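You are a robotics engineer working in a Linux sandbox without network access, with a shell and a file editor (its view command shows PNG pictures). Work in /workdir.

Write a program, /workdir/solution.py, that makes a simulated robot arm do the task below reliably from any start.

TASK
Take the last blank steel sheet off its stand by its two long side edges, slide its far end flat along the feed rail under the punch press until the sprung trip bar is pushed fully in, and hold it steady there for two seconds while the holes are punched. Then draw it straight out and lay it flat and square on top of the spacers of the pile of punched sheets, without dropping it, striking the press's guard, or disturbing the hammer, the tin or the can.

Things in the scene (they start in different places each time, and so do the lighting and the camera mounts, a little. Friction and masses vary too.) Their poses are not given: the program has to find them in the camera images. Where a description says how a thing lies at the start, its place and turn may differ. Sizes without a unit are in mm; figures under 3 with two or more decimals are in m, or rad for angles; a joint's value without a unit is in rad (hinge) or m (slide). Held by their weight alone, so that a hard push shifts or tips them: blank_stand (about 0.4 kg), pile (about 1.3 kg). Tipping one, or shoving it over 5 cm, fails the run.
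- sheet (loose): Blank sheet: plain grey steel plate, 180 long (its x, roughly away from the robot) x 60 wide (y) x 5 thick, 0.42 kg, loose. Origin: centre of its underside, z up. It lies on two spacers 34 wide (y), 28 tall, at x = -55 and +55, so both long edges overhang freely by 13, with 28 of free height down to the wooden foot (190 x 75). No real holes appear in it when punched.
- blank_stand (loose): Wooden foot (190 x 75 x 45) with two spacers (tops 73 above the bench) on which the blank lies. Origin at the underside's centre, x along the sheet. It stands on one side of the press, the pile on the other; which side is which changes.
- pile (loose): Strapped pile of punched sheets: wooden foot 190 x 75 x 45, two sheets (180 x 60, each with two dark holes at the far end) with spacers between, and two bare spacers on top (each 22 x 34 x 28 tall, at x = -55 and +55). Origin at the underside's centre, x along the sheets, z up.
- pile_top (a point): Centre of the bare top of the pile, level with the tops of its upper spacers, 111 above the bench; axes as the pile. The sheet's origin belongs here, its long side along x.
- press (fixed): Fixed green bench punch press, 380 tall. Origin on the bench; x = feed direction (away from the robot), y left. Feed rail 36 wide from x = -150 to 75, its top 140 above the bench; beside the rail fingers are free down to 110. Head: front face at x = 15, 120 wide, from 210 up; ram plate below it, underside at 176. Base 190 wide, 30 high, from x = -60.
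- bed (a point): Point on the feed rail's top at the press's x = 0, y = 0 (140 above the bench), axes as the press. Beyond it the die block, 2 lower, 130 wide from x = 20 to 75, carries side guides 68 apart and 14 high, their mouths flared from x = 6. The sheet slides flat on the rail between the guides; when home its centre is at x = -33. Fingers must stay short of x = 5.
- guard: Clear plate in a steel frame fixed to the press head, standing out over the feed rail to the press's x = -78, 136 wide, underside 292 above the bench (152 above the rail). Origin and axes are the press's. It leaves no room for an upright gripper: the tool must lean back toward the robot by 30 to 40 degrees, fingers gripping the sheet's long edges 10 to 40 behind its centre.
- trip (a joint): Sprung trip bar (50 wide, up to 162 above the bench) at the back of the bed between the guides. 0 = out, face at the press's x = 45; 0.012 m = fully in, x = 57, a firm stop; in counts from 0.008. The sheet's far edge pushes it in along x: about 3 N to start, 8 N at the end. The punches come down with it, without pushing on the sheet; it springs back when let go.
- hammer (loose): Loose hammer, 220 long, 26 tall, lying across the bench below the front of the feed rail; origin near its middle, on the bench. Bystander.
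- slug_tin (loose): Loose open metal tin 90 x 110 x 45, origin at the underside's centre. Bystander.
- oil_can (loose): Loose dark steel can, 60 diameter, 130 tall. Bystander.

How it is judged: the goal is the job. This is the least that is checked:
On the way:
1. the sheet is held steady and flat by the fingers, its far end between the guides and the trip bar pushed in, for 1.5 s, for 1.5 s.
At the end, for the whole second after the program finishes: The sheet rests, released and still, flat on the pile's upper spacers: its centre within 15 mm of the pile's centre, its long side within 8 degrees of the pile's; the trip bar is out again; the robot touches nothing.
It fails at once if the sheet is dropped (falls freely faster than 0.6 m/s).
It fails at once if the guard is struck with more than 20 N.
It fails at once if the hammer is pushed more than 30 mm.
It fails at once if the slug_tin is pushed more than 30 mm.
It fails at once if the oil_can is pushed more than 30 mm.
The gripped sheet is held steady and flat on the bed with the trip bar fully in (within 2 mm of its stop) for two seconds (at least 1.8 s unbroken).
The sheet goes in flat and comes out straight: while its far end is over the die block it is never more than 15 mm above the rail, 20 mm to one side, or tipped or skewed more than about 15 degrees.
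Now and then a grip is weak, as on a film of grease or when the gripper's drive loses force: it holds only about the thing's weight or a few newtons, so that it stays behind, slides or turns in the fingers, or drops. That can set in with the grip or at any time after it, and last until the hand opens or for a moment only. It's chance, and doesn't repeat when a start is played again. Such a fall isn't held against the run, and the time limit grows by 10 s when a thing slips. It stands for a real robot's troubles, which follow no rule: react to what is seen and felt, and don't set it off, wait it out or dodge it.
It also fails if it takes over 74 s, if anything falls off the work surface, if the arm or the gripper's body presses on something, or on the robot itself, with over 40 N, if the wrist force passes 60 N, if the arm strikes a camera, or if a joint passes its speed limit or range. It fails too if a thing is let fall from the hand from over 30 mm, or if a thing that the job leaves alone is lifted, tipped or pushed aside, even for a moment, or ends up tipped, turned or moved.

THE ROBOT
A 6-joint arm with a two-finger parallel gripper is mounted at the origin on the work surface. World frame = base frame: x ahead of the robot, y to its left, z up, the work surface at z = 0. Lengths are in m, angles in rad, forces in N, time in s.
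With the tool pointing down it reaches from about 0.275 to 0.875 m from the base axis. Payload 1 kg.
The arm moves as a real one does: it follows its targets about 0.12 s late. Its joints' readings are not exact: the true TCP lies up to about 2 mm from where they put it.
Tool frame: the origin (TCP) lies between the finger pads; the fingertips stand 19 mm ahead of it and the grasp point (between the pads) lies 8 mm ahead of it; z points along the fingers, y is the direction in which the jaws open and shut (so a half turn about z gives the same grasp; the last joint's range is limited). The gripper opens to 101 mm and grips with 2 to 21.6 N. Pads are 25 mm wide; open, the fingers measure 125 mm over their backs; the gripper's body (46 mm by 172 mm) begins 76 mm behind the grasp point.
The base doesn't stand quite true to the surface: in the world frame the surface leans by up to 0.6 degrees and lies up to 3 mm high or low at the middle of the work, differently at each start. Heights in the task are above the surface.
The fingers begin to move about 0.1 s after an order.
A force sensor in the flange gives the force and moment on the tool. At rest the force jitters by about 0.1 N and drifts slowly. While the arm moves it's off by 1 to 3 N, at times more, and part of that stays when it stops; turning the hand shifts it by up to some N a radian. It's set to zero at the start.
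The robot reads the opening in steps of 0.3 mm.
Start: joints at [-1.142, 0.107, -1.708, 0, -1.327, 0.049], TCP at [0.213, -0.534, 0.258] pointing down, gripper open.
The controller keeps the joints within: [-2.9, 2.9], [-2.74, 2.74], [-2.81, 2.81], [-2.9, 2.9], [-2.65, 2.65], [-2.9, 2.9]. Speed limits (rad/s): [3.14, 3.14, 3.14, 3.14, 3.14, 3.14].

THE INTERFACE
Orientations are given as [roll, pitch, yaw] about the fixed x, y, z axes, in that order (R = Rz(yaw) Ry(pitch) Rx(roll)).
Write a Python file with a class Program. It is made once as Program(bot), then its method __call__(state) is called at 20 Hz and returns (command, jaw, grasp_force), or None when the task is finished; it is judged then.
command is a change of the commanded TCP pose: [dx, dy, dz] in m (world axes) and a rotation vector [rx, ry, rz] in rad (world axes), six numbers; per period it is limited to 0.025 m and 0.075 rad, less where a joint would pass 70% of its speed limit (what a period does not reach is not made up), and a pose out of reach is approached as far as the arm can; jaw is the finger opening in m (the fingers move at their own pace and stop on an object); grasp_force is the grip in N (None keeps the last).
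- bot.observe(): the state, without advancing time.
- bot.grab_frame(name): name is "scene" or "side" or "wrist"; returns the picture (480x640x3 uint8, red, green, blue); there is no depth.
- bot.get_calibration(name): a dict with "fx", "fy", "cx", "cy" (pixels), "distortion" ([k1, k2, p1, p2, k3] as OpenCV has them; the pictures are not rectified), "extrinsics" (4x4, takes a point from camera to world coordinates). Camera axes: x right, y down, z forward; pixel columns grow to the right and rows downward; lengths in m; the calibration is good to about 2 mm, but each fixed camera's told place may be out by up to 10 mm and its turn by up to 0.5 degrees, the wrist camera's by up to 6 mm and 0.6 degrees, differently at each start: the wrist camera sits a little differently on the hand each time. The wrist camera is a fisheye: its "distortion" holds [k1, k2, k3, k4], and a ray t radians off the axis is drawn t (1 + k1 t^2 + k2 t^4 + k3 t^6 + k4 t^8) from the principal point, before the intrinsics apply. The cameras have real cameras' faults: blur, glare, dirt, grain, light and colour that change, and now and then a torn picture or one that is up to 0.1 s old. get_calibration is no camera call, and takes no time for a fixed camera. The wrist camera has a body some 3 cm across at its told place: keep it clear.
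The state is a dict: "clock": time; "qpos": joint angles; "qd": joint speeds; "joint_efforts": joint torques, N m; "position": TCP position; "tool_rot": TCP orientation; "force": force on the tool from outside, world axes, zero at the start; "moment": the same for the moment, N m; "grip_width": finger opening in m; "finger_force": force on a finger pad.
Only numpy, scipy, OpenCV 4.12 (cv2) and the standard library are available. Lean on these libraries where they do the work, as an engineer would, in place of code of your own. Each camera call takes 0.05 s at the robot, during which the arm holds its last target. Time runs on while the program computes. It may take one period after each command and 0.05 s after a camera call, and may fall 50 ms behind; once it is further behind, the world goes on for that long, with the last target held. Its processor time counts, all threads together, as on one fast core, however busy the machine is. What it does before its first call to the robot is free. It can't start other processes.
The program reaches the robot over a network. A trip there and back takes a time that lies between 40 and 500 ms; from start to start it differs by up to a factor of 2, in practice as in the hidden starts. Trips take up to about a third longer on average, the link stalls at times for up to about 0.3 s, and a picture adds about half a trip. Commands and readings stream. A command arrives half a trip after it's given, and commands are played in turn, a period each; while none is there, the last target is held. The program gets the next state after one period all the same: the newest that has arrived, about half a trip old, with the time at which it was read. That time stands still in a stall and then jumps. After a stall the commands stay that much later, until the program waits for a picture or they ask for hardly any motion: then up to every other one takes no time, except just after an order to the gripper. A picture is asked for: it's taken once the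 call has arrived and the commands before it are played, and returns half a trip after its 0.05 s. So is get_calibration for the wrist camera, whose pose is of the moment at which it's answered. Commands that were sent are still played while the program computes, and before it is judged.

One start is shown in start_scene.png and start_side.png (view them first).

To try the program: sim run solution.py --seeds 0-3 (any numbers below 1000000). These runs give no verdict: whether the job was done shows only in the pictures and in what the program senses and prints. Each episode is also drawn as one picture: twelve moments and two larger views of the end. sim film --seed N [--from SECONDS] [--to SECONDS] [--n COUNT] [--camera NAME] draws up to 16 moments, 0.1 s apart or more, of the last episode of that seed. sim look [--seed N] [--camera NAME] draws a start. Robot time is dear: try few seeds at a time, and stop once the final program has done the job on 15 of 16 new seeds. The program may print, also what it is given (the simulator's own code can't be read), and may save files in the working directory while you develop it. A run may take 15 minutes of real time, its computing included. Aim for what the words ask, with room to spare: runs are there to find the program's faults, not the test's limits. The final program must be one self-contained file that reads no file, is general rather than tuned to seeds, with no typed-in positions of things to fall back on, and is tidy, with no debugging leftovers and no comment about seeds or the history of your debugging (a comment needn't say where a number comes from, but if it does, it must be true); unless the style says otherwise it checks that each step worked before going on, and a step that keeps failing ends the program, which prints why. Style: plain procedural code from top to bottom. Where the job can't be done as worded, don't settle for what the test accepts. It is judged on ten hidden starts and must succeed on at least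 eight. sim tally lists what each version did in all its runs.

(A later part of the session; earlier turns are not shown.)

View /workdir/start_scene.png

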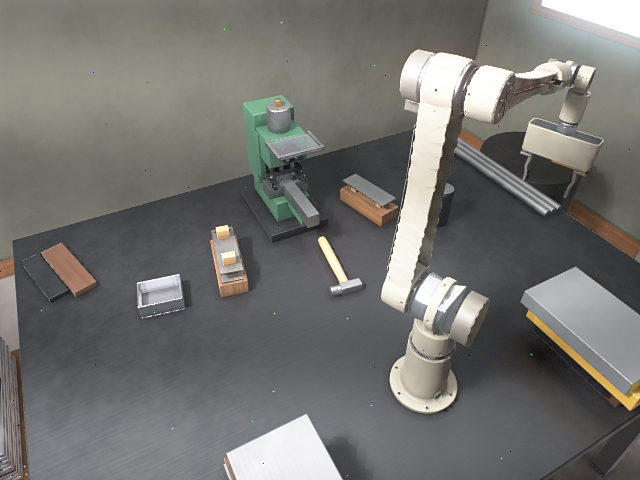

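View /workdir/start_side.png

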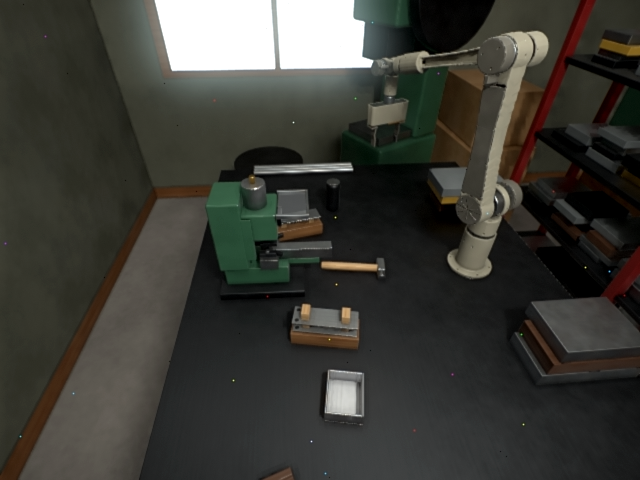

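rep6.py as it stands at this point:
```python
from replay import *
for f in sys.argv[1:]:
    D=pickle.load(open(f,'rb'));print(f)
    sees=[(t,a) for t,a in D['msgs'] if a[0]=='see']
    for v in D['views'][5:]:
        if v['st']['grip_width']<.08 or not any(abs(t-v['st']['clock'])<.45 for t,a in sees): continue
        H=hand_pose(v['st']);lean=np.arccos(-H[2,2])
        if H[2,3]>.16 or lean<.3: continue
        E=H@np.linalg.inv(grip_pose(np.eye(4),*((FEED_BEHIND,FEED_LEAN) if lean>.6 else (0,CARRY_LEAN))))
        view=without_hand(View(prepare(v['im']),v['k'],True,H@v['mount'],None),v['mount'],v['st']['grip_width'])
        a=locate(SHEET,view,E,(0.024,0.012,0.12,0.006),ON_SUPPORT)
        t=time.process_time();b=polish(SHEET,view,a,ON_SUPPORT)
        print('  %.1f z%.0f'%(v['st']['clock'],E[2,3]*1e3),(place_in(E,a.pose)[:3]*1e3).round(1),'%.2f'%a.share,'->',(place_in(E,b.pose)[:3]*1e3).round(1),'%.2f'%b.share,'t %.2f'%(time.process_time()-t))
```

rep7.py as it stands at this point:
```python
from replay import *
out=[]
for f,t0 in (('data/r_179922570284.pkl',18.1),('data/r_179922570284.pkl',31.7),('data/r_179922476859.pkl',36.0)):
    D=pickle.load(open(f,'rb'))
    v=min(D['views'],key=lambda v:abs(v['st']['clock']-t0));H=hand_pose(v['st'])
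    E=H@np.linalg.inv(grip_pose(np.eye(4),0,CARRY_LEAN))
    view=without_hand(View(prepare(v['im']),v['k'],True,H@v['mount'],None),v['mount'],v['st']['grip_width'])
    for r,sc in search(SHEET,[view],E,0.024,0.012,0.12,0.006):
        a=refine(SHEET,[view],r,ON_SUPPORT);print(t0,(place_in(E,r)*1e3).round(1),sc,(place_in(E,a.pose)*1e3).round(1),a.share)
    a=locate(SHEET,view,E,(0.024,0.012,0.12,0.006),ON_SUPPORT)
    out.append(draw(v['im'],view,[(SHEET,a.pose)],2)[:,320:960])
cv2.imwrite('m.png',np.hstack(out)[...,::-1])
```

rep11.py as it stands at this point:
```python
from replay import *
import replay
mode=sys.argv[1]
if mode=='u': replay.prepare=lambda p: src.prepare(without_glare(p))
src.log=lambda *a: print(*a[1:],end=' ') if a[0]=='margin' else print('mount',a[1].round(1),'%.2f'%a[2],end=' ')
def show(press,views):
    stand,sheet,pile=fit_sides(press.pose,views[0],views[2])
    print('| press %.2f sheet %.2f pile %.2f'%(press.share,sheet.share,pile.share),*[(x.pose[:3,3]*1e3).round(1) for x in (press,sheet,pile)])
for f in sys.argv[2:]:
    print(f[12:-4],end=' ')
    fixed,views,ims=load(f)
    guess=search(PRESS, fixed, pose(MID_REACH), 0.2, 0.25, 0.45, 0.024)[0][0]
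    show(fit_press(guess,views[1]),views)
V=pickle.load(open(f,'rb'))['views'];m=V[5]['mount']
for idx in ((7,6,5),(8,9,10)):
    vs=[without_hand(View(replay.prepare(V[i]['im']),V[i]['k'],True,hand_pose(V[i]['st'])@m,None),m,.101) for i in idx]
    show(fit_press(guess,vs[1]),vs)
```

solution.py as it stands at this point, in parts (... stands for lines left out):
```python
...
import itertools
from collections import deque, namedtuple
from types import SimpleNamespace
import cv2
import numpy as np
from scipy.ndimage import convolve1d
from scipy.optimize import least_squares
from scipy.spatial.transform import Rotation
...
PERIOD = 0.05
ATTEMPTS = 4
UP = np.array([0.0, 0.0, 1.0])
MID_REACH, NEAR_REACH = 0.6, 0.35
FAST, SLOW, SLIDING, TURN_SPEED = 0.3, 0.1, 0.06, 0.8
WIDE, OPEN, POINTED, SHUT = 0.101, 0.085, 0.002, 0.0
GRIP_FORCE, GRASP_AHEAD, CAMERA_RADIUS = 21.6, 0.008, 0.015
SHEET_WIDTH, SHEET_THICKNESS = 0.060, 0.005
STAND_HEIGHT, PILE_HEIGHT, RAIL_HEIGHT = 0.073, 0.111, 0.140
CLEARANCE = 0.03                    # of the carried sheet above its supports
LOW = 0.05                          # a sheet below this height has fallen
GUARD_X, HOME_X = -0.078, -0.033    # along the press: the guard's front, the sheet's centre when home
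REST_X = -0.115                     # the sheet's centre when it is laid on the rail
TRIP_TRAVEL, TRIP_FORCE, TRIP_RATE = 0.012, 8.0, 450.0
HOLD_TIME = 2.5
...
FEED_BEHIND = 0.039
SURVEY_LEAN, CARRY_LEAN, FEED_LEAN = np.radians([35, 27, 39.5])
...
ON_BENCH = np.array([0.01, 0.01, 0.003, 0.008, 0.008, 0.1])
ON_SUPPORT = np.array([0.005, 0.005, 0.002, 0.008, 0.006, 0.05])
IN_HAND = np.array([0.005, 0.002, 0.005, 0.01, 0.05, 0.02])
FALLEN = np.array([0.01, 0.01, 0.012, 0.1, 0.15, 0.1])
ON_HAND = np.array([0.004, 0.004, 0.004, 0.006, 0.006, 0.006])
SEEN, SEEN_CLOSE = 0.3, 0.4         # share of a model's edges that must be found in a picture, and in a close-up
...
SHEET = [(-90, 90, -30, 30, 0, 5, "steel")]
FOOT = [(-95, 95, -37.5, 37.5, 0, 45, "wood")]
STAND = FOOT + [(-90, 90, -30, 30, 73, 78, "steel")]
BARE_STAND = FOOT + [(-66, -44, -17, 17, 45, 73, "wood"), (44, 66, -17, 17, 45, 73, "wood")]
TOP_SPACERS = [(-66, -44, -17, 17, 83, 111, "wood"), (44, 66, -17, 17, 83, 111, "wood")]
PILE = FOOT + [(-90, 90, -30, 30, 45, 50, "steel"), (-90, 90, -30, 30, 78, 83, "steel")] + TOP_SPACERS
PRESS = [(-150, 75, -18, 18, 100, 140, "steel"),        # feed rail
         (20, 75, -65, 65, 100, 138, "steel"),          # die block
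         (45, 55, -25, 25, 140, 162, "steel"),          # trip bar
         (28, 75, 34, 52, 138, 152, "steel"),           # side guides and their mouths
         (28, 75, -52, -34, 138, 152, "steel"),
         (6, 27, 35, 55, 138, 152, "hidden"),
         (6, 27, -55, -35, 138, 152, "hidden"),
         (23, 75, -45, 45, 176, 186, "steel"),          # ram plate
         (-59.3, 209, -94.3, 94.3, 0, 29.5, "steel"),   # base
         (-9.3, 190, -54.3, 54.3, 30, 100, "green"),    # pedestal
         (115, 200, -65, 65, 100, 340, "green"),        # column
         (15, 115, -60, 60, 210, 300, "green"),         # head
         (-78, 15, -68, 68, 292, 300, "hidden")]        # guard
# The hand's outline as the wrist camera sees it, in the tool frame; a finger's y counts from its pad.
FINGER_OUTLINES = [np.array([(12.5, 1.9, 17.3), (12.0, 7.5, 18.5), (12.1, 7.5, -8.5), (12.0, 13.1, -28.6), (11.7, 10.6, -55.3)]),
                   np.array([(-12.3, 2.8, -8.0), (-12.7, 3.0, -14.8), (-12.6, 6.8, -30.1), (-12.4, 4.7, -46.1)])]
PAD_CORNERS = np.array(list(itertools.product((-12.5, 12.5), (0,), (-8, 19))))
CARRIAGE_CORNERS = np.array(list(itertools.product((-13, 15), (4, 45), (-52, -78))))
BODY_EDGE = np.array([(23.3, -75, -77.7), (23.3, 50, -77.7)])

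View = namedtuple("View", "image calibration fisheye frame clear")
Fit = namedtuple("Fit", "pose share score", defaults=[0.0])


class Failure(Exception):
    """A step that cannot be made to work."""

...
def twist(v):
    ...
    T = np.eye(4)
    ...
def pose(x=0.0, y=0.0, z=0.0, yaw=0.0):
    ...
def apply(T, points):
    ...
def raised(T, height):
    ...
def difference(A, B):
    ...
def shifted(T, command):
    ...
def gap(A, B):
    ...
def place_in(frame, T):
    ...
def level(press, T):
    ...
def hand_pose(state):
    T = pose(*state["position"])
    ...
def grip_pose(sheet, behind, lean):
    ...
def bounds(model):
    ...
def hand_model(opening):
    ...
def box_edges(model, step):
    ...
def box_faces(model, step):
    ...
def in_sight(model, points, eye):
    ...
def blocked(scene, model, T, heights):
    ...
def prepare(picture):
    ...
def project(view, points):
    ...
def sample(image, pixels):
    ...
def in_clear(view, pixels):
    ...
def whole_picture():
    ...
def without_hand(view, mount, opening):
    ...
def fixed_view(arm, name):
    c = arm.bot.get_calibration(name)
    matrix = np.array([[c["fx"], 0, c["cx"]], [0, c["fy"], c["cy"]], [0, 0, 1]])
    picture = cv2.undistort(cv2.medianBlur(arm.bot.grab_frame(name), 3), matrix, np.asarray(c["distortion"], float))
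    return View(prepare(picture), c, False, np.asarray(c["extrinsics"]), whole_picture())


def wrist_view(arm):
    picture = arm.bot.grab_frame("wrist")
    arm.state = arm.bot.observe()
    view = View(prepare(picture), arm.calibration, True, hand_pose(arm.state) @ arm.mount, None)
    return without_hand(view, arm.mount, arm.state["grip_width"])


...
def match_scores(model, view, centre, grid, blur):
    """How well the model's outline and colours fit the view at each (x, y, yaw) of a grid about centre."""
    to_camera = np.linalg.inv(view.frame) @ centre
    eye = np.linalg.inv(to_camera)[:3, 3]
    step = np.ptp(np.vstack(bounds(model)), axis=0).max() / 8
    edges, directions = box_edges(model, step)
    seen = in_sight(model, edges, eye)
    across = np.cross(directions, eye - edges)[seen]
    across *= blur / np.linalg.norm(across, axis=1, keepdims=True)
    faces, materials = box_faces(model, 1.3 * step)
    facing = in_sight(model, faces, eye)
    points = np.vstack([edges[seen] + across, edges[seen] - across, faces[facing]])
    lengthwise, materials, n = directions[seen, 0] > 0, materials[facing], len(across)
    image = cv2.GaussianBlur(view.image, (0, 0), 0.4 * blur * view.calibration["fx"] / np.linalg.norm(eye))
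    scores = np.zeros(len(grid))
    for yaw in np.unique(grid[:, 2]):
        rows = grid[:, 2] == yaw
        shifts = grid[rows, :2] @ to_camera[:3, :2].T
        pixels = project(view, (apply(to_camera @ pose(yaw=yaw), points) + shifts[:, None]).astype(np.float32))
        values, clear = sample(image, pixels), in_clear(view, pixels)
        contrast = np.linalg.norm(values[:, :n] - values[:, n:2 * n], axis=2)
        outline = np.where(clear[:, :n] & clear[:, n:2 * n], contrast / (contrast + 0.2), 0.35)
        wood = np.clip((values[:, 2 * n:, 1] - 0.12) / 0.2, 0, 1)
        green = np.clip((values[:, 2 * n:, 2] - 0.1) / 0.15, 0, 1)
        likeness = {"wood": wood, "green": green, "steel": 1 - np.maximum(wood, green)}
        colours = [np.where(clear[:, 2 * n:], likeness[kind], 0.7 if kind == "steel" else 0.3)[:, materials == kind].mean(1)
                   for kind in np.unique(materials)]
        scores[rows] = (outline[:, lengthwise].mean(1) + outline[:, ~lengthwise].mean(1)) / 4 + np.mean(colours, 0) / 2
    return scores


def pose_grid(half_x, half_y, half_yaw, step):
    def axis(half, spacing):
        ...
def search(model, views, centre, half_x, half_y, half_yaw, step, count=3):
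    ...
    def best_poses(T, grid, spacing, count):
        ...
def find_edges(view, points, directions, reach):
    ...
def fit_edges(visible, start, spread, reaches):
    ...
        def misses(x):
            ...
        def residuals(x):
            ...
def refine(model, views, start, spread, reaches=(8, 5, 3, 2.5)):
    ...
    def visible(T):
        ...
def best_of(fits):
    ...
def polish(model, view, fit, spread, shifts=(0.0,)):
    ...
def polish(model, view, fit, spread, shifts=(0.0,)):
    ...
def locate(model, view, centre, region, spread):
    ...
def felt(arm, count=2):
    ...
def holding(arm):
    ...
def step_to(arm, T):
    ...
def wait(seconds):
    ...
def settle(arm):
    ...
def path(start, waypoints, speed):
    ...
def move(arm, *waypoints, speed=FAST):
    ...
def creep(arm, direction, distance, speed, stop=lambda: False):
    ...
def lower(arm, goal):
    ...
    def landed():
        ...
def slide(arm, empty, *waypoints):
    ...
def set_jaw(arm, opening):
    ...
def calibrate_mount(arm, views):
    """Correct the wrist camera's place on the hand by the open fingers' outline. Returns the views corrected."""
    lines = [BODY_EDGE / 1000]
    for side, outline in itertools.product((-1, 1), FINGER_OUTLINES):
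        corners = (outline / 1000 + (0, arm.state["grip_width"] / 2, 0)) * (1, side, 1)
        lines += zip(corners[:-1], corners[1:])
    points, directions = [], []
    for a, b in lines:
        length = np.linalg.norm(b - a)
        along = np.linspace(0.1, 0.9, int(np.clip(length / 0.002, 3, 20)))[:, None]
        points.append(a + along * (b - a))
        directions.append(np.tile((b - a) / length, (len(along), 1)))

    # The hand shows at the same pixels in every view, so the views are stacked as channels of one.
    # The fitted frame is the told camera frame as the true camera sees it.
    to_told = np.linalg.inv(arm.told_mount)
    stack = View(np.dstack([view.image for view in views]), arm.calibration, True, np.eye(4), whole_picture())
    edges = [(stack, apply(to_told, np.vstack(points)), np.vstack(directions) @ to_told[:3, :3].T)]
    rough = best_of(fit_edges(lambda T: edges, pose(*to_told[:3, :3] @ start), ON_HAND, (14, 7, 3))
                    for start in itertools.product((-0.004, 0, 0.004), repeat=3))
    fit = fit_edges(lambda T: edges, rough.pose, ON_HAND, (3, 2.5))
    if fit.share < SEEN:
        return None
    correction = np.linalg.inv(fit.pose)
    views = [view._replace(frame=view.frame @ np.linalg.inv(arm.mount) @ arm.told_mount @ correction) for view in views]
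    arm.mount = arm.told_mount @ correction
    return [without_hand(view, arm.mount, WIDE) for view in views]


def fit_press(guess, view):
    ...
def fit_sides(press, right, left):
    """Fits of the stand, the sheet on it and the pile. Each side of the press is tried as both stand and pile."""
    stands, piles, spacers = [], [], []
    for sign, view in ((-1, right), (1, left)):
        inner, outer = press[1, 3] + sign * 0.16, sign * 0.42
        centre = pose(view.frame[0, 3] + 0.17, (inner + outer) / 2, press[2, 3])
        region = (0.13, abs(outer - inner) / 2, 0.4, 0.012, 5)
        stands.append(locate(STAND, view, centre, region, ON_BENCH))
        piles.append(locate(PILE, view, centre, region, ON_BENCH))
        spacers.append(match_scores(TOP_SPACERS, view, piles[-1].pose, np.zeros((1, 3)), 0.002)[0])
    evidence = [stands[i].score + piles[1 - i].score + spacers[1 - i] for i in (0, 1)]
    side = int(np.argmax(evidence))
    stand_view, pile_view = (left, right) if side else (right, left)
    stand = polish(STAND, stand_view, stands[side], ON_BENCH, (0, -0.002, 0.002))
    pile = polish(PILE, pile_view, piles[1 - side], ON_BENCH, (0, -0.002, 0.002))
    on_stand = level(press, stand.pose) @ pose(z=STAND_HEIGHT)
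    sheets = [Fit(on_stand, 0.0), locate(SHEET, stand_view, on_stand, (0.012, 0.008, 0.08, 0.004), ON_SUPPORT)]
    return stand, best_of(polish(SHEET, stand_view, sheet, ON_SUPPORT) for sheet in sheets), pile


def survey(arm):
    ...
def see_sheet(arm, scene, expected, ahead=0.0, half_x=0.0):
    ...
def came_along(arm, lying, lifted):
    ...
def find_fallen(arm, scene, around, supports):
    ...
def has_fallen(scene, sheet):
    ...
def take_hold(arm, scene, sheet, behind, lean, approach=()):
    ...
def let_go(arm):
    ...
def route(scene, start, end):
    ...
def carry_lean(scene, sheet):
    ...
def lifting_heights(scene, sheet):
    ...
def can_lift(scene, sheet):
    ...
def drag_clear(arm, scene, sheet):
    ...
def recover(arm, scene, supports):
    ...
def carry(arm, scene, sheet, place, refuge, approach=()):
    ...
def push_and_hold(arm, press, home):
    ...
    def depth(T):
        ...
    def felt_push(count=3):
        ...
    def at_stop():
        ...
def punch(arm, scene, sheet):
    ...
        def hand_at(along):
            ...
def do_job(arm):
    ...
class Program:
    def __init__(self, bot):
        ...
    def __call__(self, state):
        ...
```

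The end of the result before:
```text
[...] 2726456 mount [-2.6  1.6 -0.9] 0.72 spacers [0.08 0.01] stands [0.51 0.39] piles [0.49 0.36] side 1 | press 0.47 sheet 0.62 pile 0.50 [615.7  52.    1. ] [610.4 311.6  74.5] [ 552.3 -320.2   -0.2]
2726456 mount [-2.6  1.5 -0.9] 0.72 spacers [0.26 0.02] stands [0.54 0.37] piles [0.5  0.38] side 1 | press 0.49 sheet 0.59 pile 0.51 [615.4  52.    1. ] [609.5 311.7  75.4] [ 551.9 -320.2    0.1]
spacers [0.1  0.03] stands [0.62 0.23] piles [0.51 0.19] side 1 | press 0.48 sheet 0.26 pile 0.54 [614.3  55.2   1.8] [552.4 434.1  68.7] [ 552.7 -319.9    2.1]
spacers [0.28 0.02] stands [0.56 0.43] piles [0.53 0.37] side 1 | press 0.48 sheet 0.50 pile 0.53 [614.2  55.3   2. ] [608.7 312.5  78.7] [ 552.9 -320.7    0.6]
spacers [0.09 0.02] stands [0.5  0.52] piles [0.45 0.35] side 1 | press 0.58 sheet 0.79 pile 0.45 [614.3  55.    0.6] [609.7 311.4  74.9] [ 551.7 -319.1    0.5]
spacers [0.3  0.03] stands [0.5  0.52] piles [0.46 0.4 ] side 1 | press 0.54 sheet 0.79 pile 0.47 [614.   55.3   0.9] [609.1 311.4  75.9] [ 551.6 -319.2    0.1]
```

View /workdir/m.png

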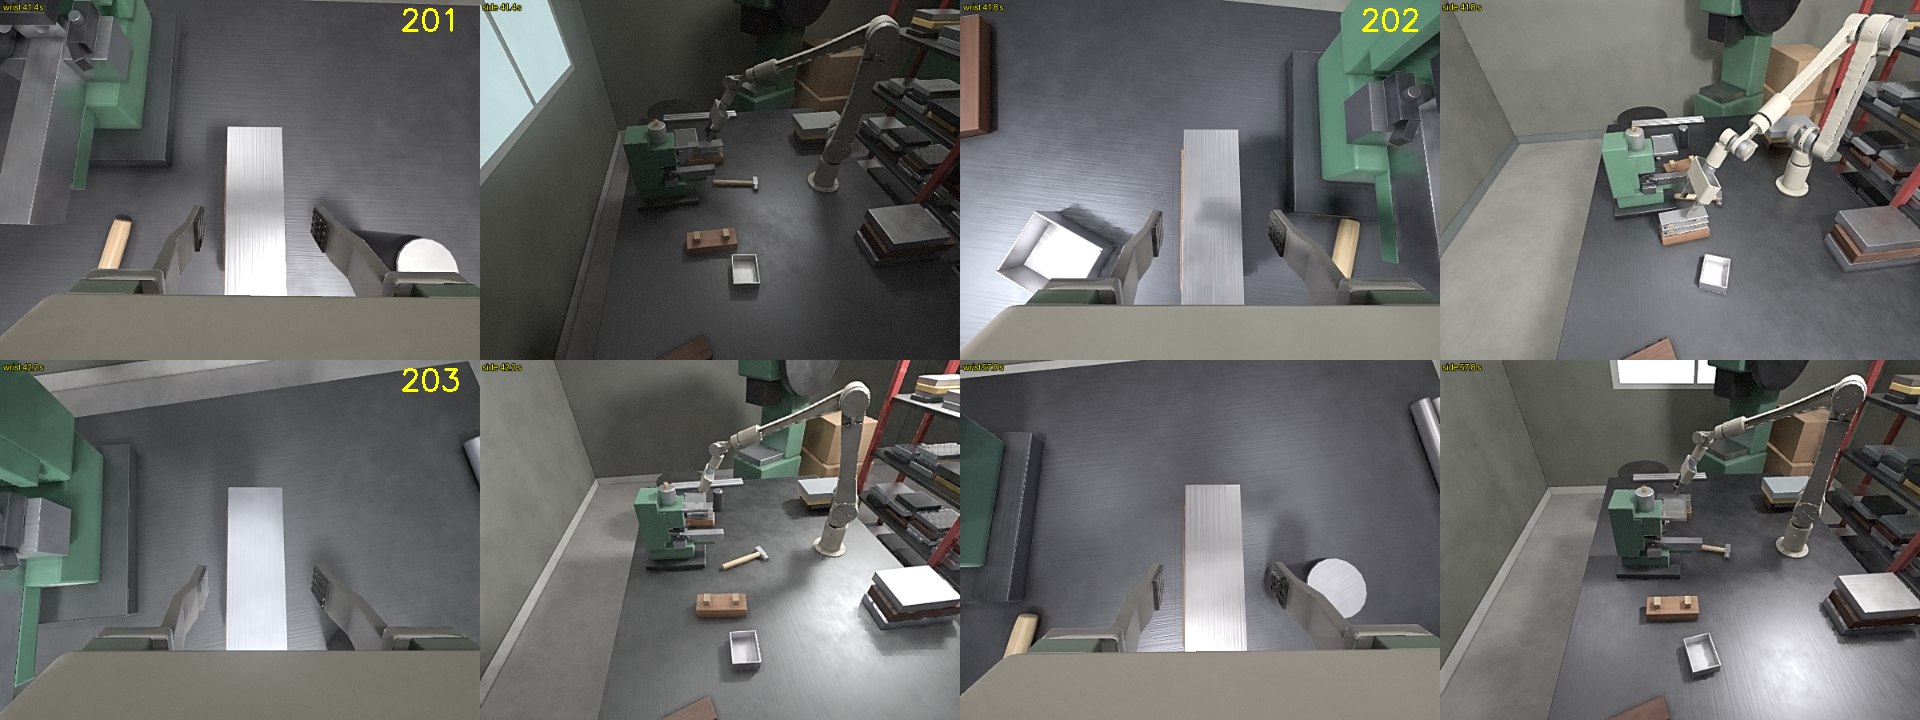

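```bash
cd /workdir && python3 - <<'E'
s=open('src.py').read()
def rep(a,b):
    global s
    assert s.count(a)==1,a
    s=s.replace(a,b)
rep('''View = namedtuple("View", "image calibration fisheye frame clear")''','''View = namedtuple("View", "image unveiled calibration fisheye frame clear")''')
rep("return View(prepare(picture), c, False,","return View(prepare(picture), prepare(without_glare(picture)), c, False,")
rep("view = View(prepare(picture), arm.calibration, True, hand_pose(arm.state) @ arm.mount, None)","view = View(prepare(picture), prepare(without_glare(picture)), arm.calibration, True, hand_pose(arm.state) @ arm.mount, None)")
rep("for view in views]), arm.calibration, True,","for view in views]), None, arm.calibration, True,")
rep("cv2.GaussianBlur(view.image, (0, 0), 0.4","cv2.GaussianBlur(view.unveiled, (0, 0), 0.4")
a=s.index('    stand = polish(STAND');b=s.index('    sheets = [Fit(')
s=s[:a]+'''    stand, pile = stands[side], polish(PILE, pile_view, piles[1 - side], ON_BENCH, (0, -0.002, 0.002))

    # The picture tells the sheet's distance poorly: start where the line of sight meets the height it must have.
    on_stand = level(press, stand.pose) @ pose(z=STAND_HEIGHT)
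    sight = on_stand[:3, 3] - stand_view.frame[:3, 3]
    on_stand = pose(*sight * (press[2, 3] + STAND_HEIGHT - on_stand[2, 3]) / sight[2]) @ on_stand
'''+s[b:]
rep('''Each side of the press is tried as both stand and pile."""''','''The pile is on the side that shows bare spacers."""''')
open('src.py','w').write(s)
import re
for f in ('replay.py','rep6.py','rep7.py','rep11.py'):
    t=open(f).read()
    t=t.replace("View(prepare(v['im']),","View(prepare(v['im']),prepare(without_glare(v['im'])),").replace("View(replay.prepare(V[i]['im']),","View(prepare(V[i]['im']),prepare(without_glare(V[i]['im'])),")
    if f=='rep11.py': t=t.replace("guess=search(PRESS, fixed, pose(MID_REACH), 0.2, 0.25, 0.45, 0.024)[0][0]","guess,sc=search(PRESS, fixed, pose(MID_REACH), 0.2, 0.25, 0.45, 0.024)[0];print('%.2f'%sc,(guess[:2,3]*1e3).round(),end=' ')")
    open(f,'w').write(t)
E
export OMP_NUM_THREADS=1; S="data/s_*.pkl data/r_17992247*.pkl data/r_179922569993.pkl data/r_179922570156.pkl data/r_179922571241.pkl data/r_179922570284.pkl data/r_179922640817.pkl data/r_179922699859.pkl data/r_179922726456.pkl"
python3 rep11.py p $S > after.txt & python3 rep6.py data/r_179922569993.pkl data/r_179922570156.pkl data/r_179922571241.pkl data/r_179922570284.pkl data/r_179922640817.pkl data/r_179922699859.pkl data/r_17992247*.pkl > o6.txt; wait; sed 's/stands.*side/side/' after.txt; cut -c1-40 o6.txt | paste - - -
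```

```text
2424851 mount [-2.6 -0.1 -3.4] 0.63 0.64 [654. -28.] spacers [0.03 0.8 ] side 0 | press 0.60 sheet 0.63 pile 0.58 [654.5 -34.    0.3] [ 653.7 -276.4   72.7] [612.4 234.7   1.2]
2424954 mount [-5.  -1.7 -0.9] 0.83 0.68 [627. -15.] spacers [0.67 0.04] side 1 | press 0.54 sheet 0.97 pile 0.57 [627.2 -19.7  -4.2] [505.1 250.2  73.4] [ 525.7 -216.7   -6. ]
2425139 mount [-2.1  2.6  2. ] 0.88 0.64 [583.  70.] spacers [0.14 0.79] side 0 | press 0.62 sheet 0.64 pile 0.61 [581.2  70.5   1.2] [ 617.2 -318.2   72. ] [527.9 348.7   3.2]
2425234 mount [-1.9 -2.   5. ] 0.78 0.63 [606.  39.] spacers [0.67 0.05] side 1 | press 0.59 sheet 0.73 pile 0.59 [607.2  32.8   0.5] [613.4 295.4  74.6] [ 562.6 -258.9   -0.4]
2426366 mount [0.2 2.7 2. ] 0.82 0.65 [590. -64.] spacers [0.65 0.03] side 1 | press 0.59 sheet 0.80 pile 0.71 [593.3 -57.8  -3.9] [555.2 225.5  70. ] [ 497.1 -294.8   -0.8]
2426390 mount [-0.7 -2.2  3. ] 0.67 0.64 [711. -54.] spacers [0.83 0.02] side 1 | press 0.51 sheet 0.97 pile 0.64 [708.6 -61.1  -4. ] [555.4 253.1  70.2] [ 516.2 -272.3   -0.1]
2426876 mount [ 2.3  3.6 -1.9] 0.64 0.62 [631. -37.] spacers [0.02 0.74] side 0 | press 0.59 sheet 0.84 pile 0.56 [628.2 -39.9  -1.6] [ 537.6 -294.5   71.4] [612.1 291.7   0.5]
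2427210 mount [ 3.1 -0.9 -1.1] 0.75 0.65 [672. -90.] spacers [0.82 0.11] side 1 | press 0.62 sheet 0.98 pile 0.68 [664.6 -91.2  -4.3] [503.7 237.2  69.2] [ 509.  -361.1   -2.4]
2427704 mount [-0.9 -2.3  4.2] 0.82 0.69 [671.  21.] spacers [0.05 0.87] side 0 | press 0.59 sheet 0.85 pile 0.73 [673.4  21.2  -1.7] [ 610.1 -306.2   69.8] [516.8 253.4   2. ]
2427735 mount [-3.4  0.2  4.4] 0.79 0.66 [619.  70.] spacers [0.76 0.03] side 1 | press 0.61 sheet 0.79 pile 0.50 [617.6  71.6   1.3] [618.8 267.8  74.8] [ 531.7 -298.8    1.6]
2428139 mount [ 1.2 -1.5  2. ] 0.89 0.66 [611.  39.] spacers [0.62 0.03] side 1 | press 0.51 sheet 0.81 pile 0.66 [613.2  27.9  -2.4] [637.5 265.6  72.5] [ 531.8 -315.9   -0.2]
2428387 mount [-3.5  5.3  4. ] 0.93 0.58 [601.  -3.] spacers [0.64 0.25] side 1 | press 0.54 sheet 0.88 pile 0.57 [616.3 -12.3  -4.6] [551.8 238.8  72. ] [ 549.1 -259.8   -9. ]
2476699 mount [ 2.8 -0.2  0.3] 0.89 0.67 [660.  42.] spacers [0.85 0.06] side 1 | press 0.58 sheet 0.81 pile 0.64 [654.1  28.7  -1.5] [604.2 233.4  75.7] [ 615.4 -226.7   -3.3]
2476731 mount [-5.  -1.8 -0.9] 0.83 0.68 [627. -15.] spacers [0.68 0.04] side 1 | press 0.52 sheet 0.93 pile 0.50 [627.2 -19.6  -4. ] [506.1 250.5  72.8] [ 525.6 -216.3   -6.5]
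2476859 mount [-2.3 -0.2  3.3] 0.91 0.68 [619.  73.] spacers [0.12 0.88] side 0 | press 0.62 sheet 0.75 pile 0.60 [620.5  67.1  -1.5] [ 602.1 -295.7   67.6] [543.  324.   -2.4]
2477008 mount [-2.4 -0.  -3.5] 0.63 0.64 [654. -28.] spacers [0.02 0.77] side 0 | press 0.59 sheet 0.59 pile 0.70 [654.3 -34.1   0.6] [ 654.7 -275.3   70.4] [612.5 235.4   1.7]
2569993 mount [ 1.9 -0.6  4.7] 0.45 0.65 [680.  12.] spacers [0.75 0.06] side 1 | press 0.58 sheet 0.80 pile 0.67 [684.3  17.5   1.9] [584.2 333.4  75. ] [ 602.3 -304.    -0.1]
2570156 mount [-4.6  1.3  5.1] 0.86 0.66 [648.  -3.] spacers [0.55 0.05] side 1 | press 0.52 sheet 0.80 pile 0.64 [649.3 -10.3  -0.7] [522.4 292.2  75. ] [ 590.7 -337.9   -4.8]
2571241 mount [1.4 2.1 3.7] 0.70 0.54 [693.  24.] spacers [0.03 0.83] side 0 | press 0.49 sheet 0.90 pile 0.74 [685.4  49.6  -0.1] [ 491.8 -202.4   72.7] [597.8 269.9   2.3]
2570284 mount [0.8 3.4 1.3] 0.70 0.63 [626.  -7.] spacers [0.85 0.05] side 1 | press 0.59 sheet 0.82 pile 0.43 [620.4 -12.1  -0.3] [598.5 297.6  71.9] [ 548.4 -213.4   -3.2]
2640817 mount [-0.6 -1.4 -0.9] 0.63 0.68 [657. -36.] spacers [0.45 0.81] side 0 | press 0.63 sheet 0.84 pile 0.62 [658.8 -40.3  -2.6] [ 517.8 -250.8   71.1] [564.  216.8  -0.3]
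2699859 mount [ 1.5 -2.4  2.5] 0.57 0.65 [615. -36.] spacers [0.02 0.38] side 0 | press 0.55 sheet 0.65 pile 0.60 [619.3 -33.    1.3] [ 569.6 -276.4   72.3] [604.6 283.7   5.3]
2726456 mount [-2.6  1.6 -0.9] 0.72 0.60 [609.  58.] spacers [0.26 0.02] side 1 | press 0.47 sheet 0.62 pile 0.50 [615.8  52.    1. ] [610.4 311.7  74.4] [ 552.3 -320.2   -0.2]
spacers [0.28 0.02] side 1 | press 0.48 sheet 0.50 pile 0.54 [614.3  55.2   1.8] [613.  312.5  74.2] [ 552.7 -319.9    2.1]
spacers [0.3  0.03] side 1 | press 0.57 sheet 0.79 pile 0.45 [614.3  55.    0.6] [611.  311.8  72.6] [ 551.8 -319.1    0.5]
data/r_179922569993.pkl	  11.4 z76 [-1.7 -1.5  0. ] 0.91 -> [-1.	  17.5 z142 [ 0.6  0.1 -0.6] 0.94 -> [ 0
  18.8 z142 [-0.2  1.  -0.2] 0.94 -> [ 0	  30.2 z142 [ 0.  -0.1  0.1] 0.92 -> [ 0	  31.7 z141 [-0.6 -1.1  0.3] 0.97 -> [-0
  37.9 z113 [ 1.  -0.5 -1.2] 0.95 -> [ 1	data/r_179922570156.pkl	  10.4 z75 [-1.4  1.5  0.6] 0.92 -> [-1.
  17.1 z141 [13.9 -0.3 -1.1] 0.62 -> [14	  18.7 z140 [0.1 1.  0.1] 0.60 -> [ 0.6 	  30.5 z141 [-0.4 -0.3 -0.8] 0.67 -> [ 0
  31.9 z140 [ 0.2 -0.8  0.5] 0.81 -> [ 0	  38.2 z110 [ 0.3 -1.  -1.4] 0.96 -> [ 0	data/r_179922571241.pkl
  12.2 z74 [ 0.7 -0.5  0.2] 0.89 -> [ 0.	  16.0 z77 [-2.   0.3 -1. ] 0.77 -> [-1.	  16.9 z75 [-1.  -0.2 -0. ] 0.78 -> [-1.
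  23.1 z139 [2.5 0.5 1.9] 0.84 -> [2.6 0	  24.6 z139 [-0.1  4.4  2.2] 0.80 -> [0.	  35.5 z141 [ 0.5 -0.2  0.4] 0.84 -> [ 1
  37.0 z141 [ 0.1 -0.9  0.3] 0.82 -> [ 0	  43.2 z112 [1.1 0.8 0.1] 0.95 -> [1.2 0	data/r_179922570284.pkl
  11.9 z76 [-1.8 -0.8 -1.7] 0.95 -> [-1.	  18.1 z140 [-0.2 -0.1 -1.1] 0.57 -> [-0	  19.4 z139 [-0.1  1.3 -0.2] 0.74 -> [-0
  30.3 z139 [-0.1 -0.2 -0. ] 0.74 -> [-0	  31.7 z139 [-0.1 -0.8  0.2] 0.42 -> [-0	  37.7 z110 [ 0.4 -0.7 -1.3] 0.89 -> [ 0
data/r_179922640817.pkl	  11.8 z65 [10.9 -7.4  0.9] 0.65 -> [ 7.	  15.6 z66 [11.9 -3.1  0.4] 0.68 -> [ 8.
  16.4 z65 [-0.4 -0.3 -0. ] 0.68 -> [-0.	  20.3 z66 [-0.8 -2.5  1. ] 0.68 -> [-3.	  21.0 z66 [-0.8  0.6  1.2] 0.71 -> [-0.
  25.2 z67 [ 0.1 -2.4  0.8] 0.68 -> [-1.	  25.9 z68 [-2.1  0.9  3.3] 0.95 -> [-2.	  32.0 z139 [ 0.  -0.1 -0. ] 0.92 -> [ 0
  33.4 z139 [-0.8  1.  -0.3] 0.80 -> [-0	  43.0 z139 [ 7.4 -7.2 -0.5] 0.29 -> [ 7	  44.2 z139 [29.7 -0.5 -0.4] 0.41 -> [30
  52.9 z139 [37.7  0.9 -0.5] 0.61 -> [38	  54.1 z139 [ 0.8 -0.5  0.1] 0.63 -> [-0	  63.2 z139 [ 7.6  0.7 -0.7] 0.36 -> [ 7
  64.4 z139 [-0.4 -0.5 -0.2] 0.79 -> [-0	  75.8 z140 [-1.   0.1 -0.8] 0.85 -> [-0	  77.2 z139 [ 0.5 -0.7  0.3] 0.92 -> [ 0
  83.4 z110 [ 0.2  1.2 -0.6] 0.96 -> [ 0	data/r_179922699859.pkl	  12.5 z74 [-0.5  0.1  0.1] 0.98 -> [-0.
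  15.8 z77 [-0.9 -0.  -1.6] 0.93 -> [-0.	  16.9 z74 [-0.8  0.4 -0.7] 0.98 -> [-0.	  20.8 z67 [ 3.5 -1.5  1.1] 0.68 -> [ 3.
  21.7 z75 [-0.4  0.1 -0.6] 0.96 -> [-0.	  27.8 z143 [-0.4  0.1 -1.7] 0.69 -> [-0	  29.2 z142 [0.3 1.2 0.4] 0.66 -> [0.5 1
  40.5 z143 [-0.7  0.1 -0.7] 0.66 -> [-0	  41.9 z142 [ 0.5 -0.8  0.4] 0.68 -> [ 0	  48.4 z117 [ 0.3  1.1 -1.1] 0.90 -> [ 0
data/r_179922476699.pkl	  11.4 z75 [-3.6  0.4 -0.9] 0.99 -> [-3.	  17.4 z140 [ 0.3 -0.2 -0.6] 0.95 -> [ 0
  18.8 z140 [-1.1  0.9 -0.5] 0.85 -> [-0	  29.8 z141 [-1.5 -0.3 -1.8] 0.84 -> [-1	  31.0 z139 [ 0.3 -1.   0.1] 0.94 -> [ 0
  36.9 z108 [ 0.9 -0.8 -0.4] 0.99 -> [ 1	data/r_179922476731.pkl	  11.3 z73 [-1.6  0.9  0. ] 0.90 -> [-1.
  17.5 z138 [ 1.2 -0.1  0.1] 0.82 -> [ 1	  18.8 z138 [ 0.2  0.8 -0.7] 0.74 -> [ 0	  30.1 z137 [-0.8 -0.5 -0.9] 0.77 -> [ 0
  31.6 z136 [15.1 -0.5  1.6] 0.50 -> [15	  37.4 z107 [ 1.1 -0.7 -0.5] 0.88 -> [ 1	data/r_179922476859.pkl
  14.2 z71 [ 0.  -0.4 -1.4] 0.99 -> [ 0.	  21.4 z137 [ 1.2  0.5 -0.6] 0.86 -> [ 1	  22.9 z137 [ 0.2  1.3 -0.3] 0.86 -> [-0
  34.4 z139 [-1.9 -0.7 -2.7] 0.84 -> [-1	  36.0 z136 [1.1 0.  0.1] 0.85 -> [ 1.1 	  42.2 z110 [ 1.5  0.7 -0.7] 0.95 -> [ 1
data/r_179922477008.pkl	  13.7 z73 [ 1.2 -1.4  0.5] 1.00 -> [ 1.	  20.4 z141 [ 0.2  0.1 -0. ] 0.98 -> [ 0
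  21.9 z141 [-0.9  1.1  0.1] 0.96 -> [-0	  33.5 z143 [-2.1 -0.4 -2. ] 0.91 -> [-1	  34.8 z140 [ 2.  -0.6  0.7] 0.98 -> [ 1
  41.2 z112 [ 0.3  0.7 -0.1] 1.00 -> [ 0
```

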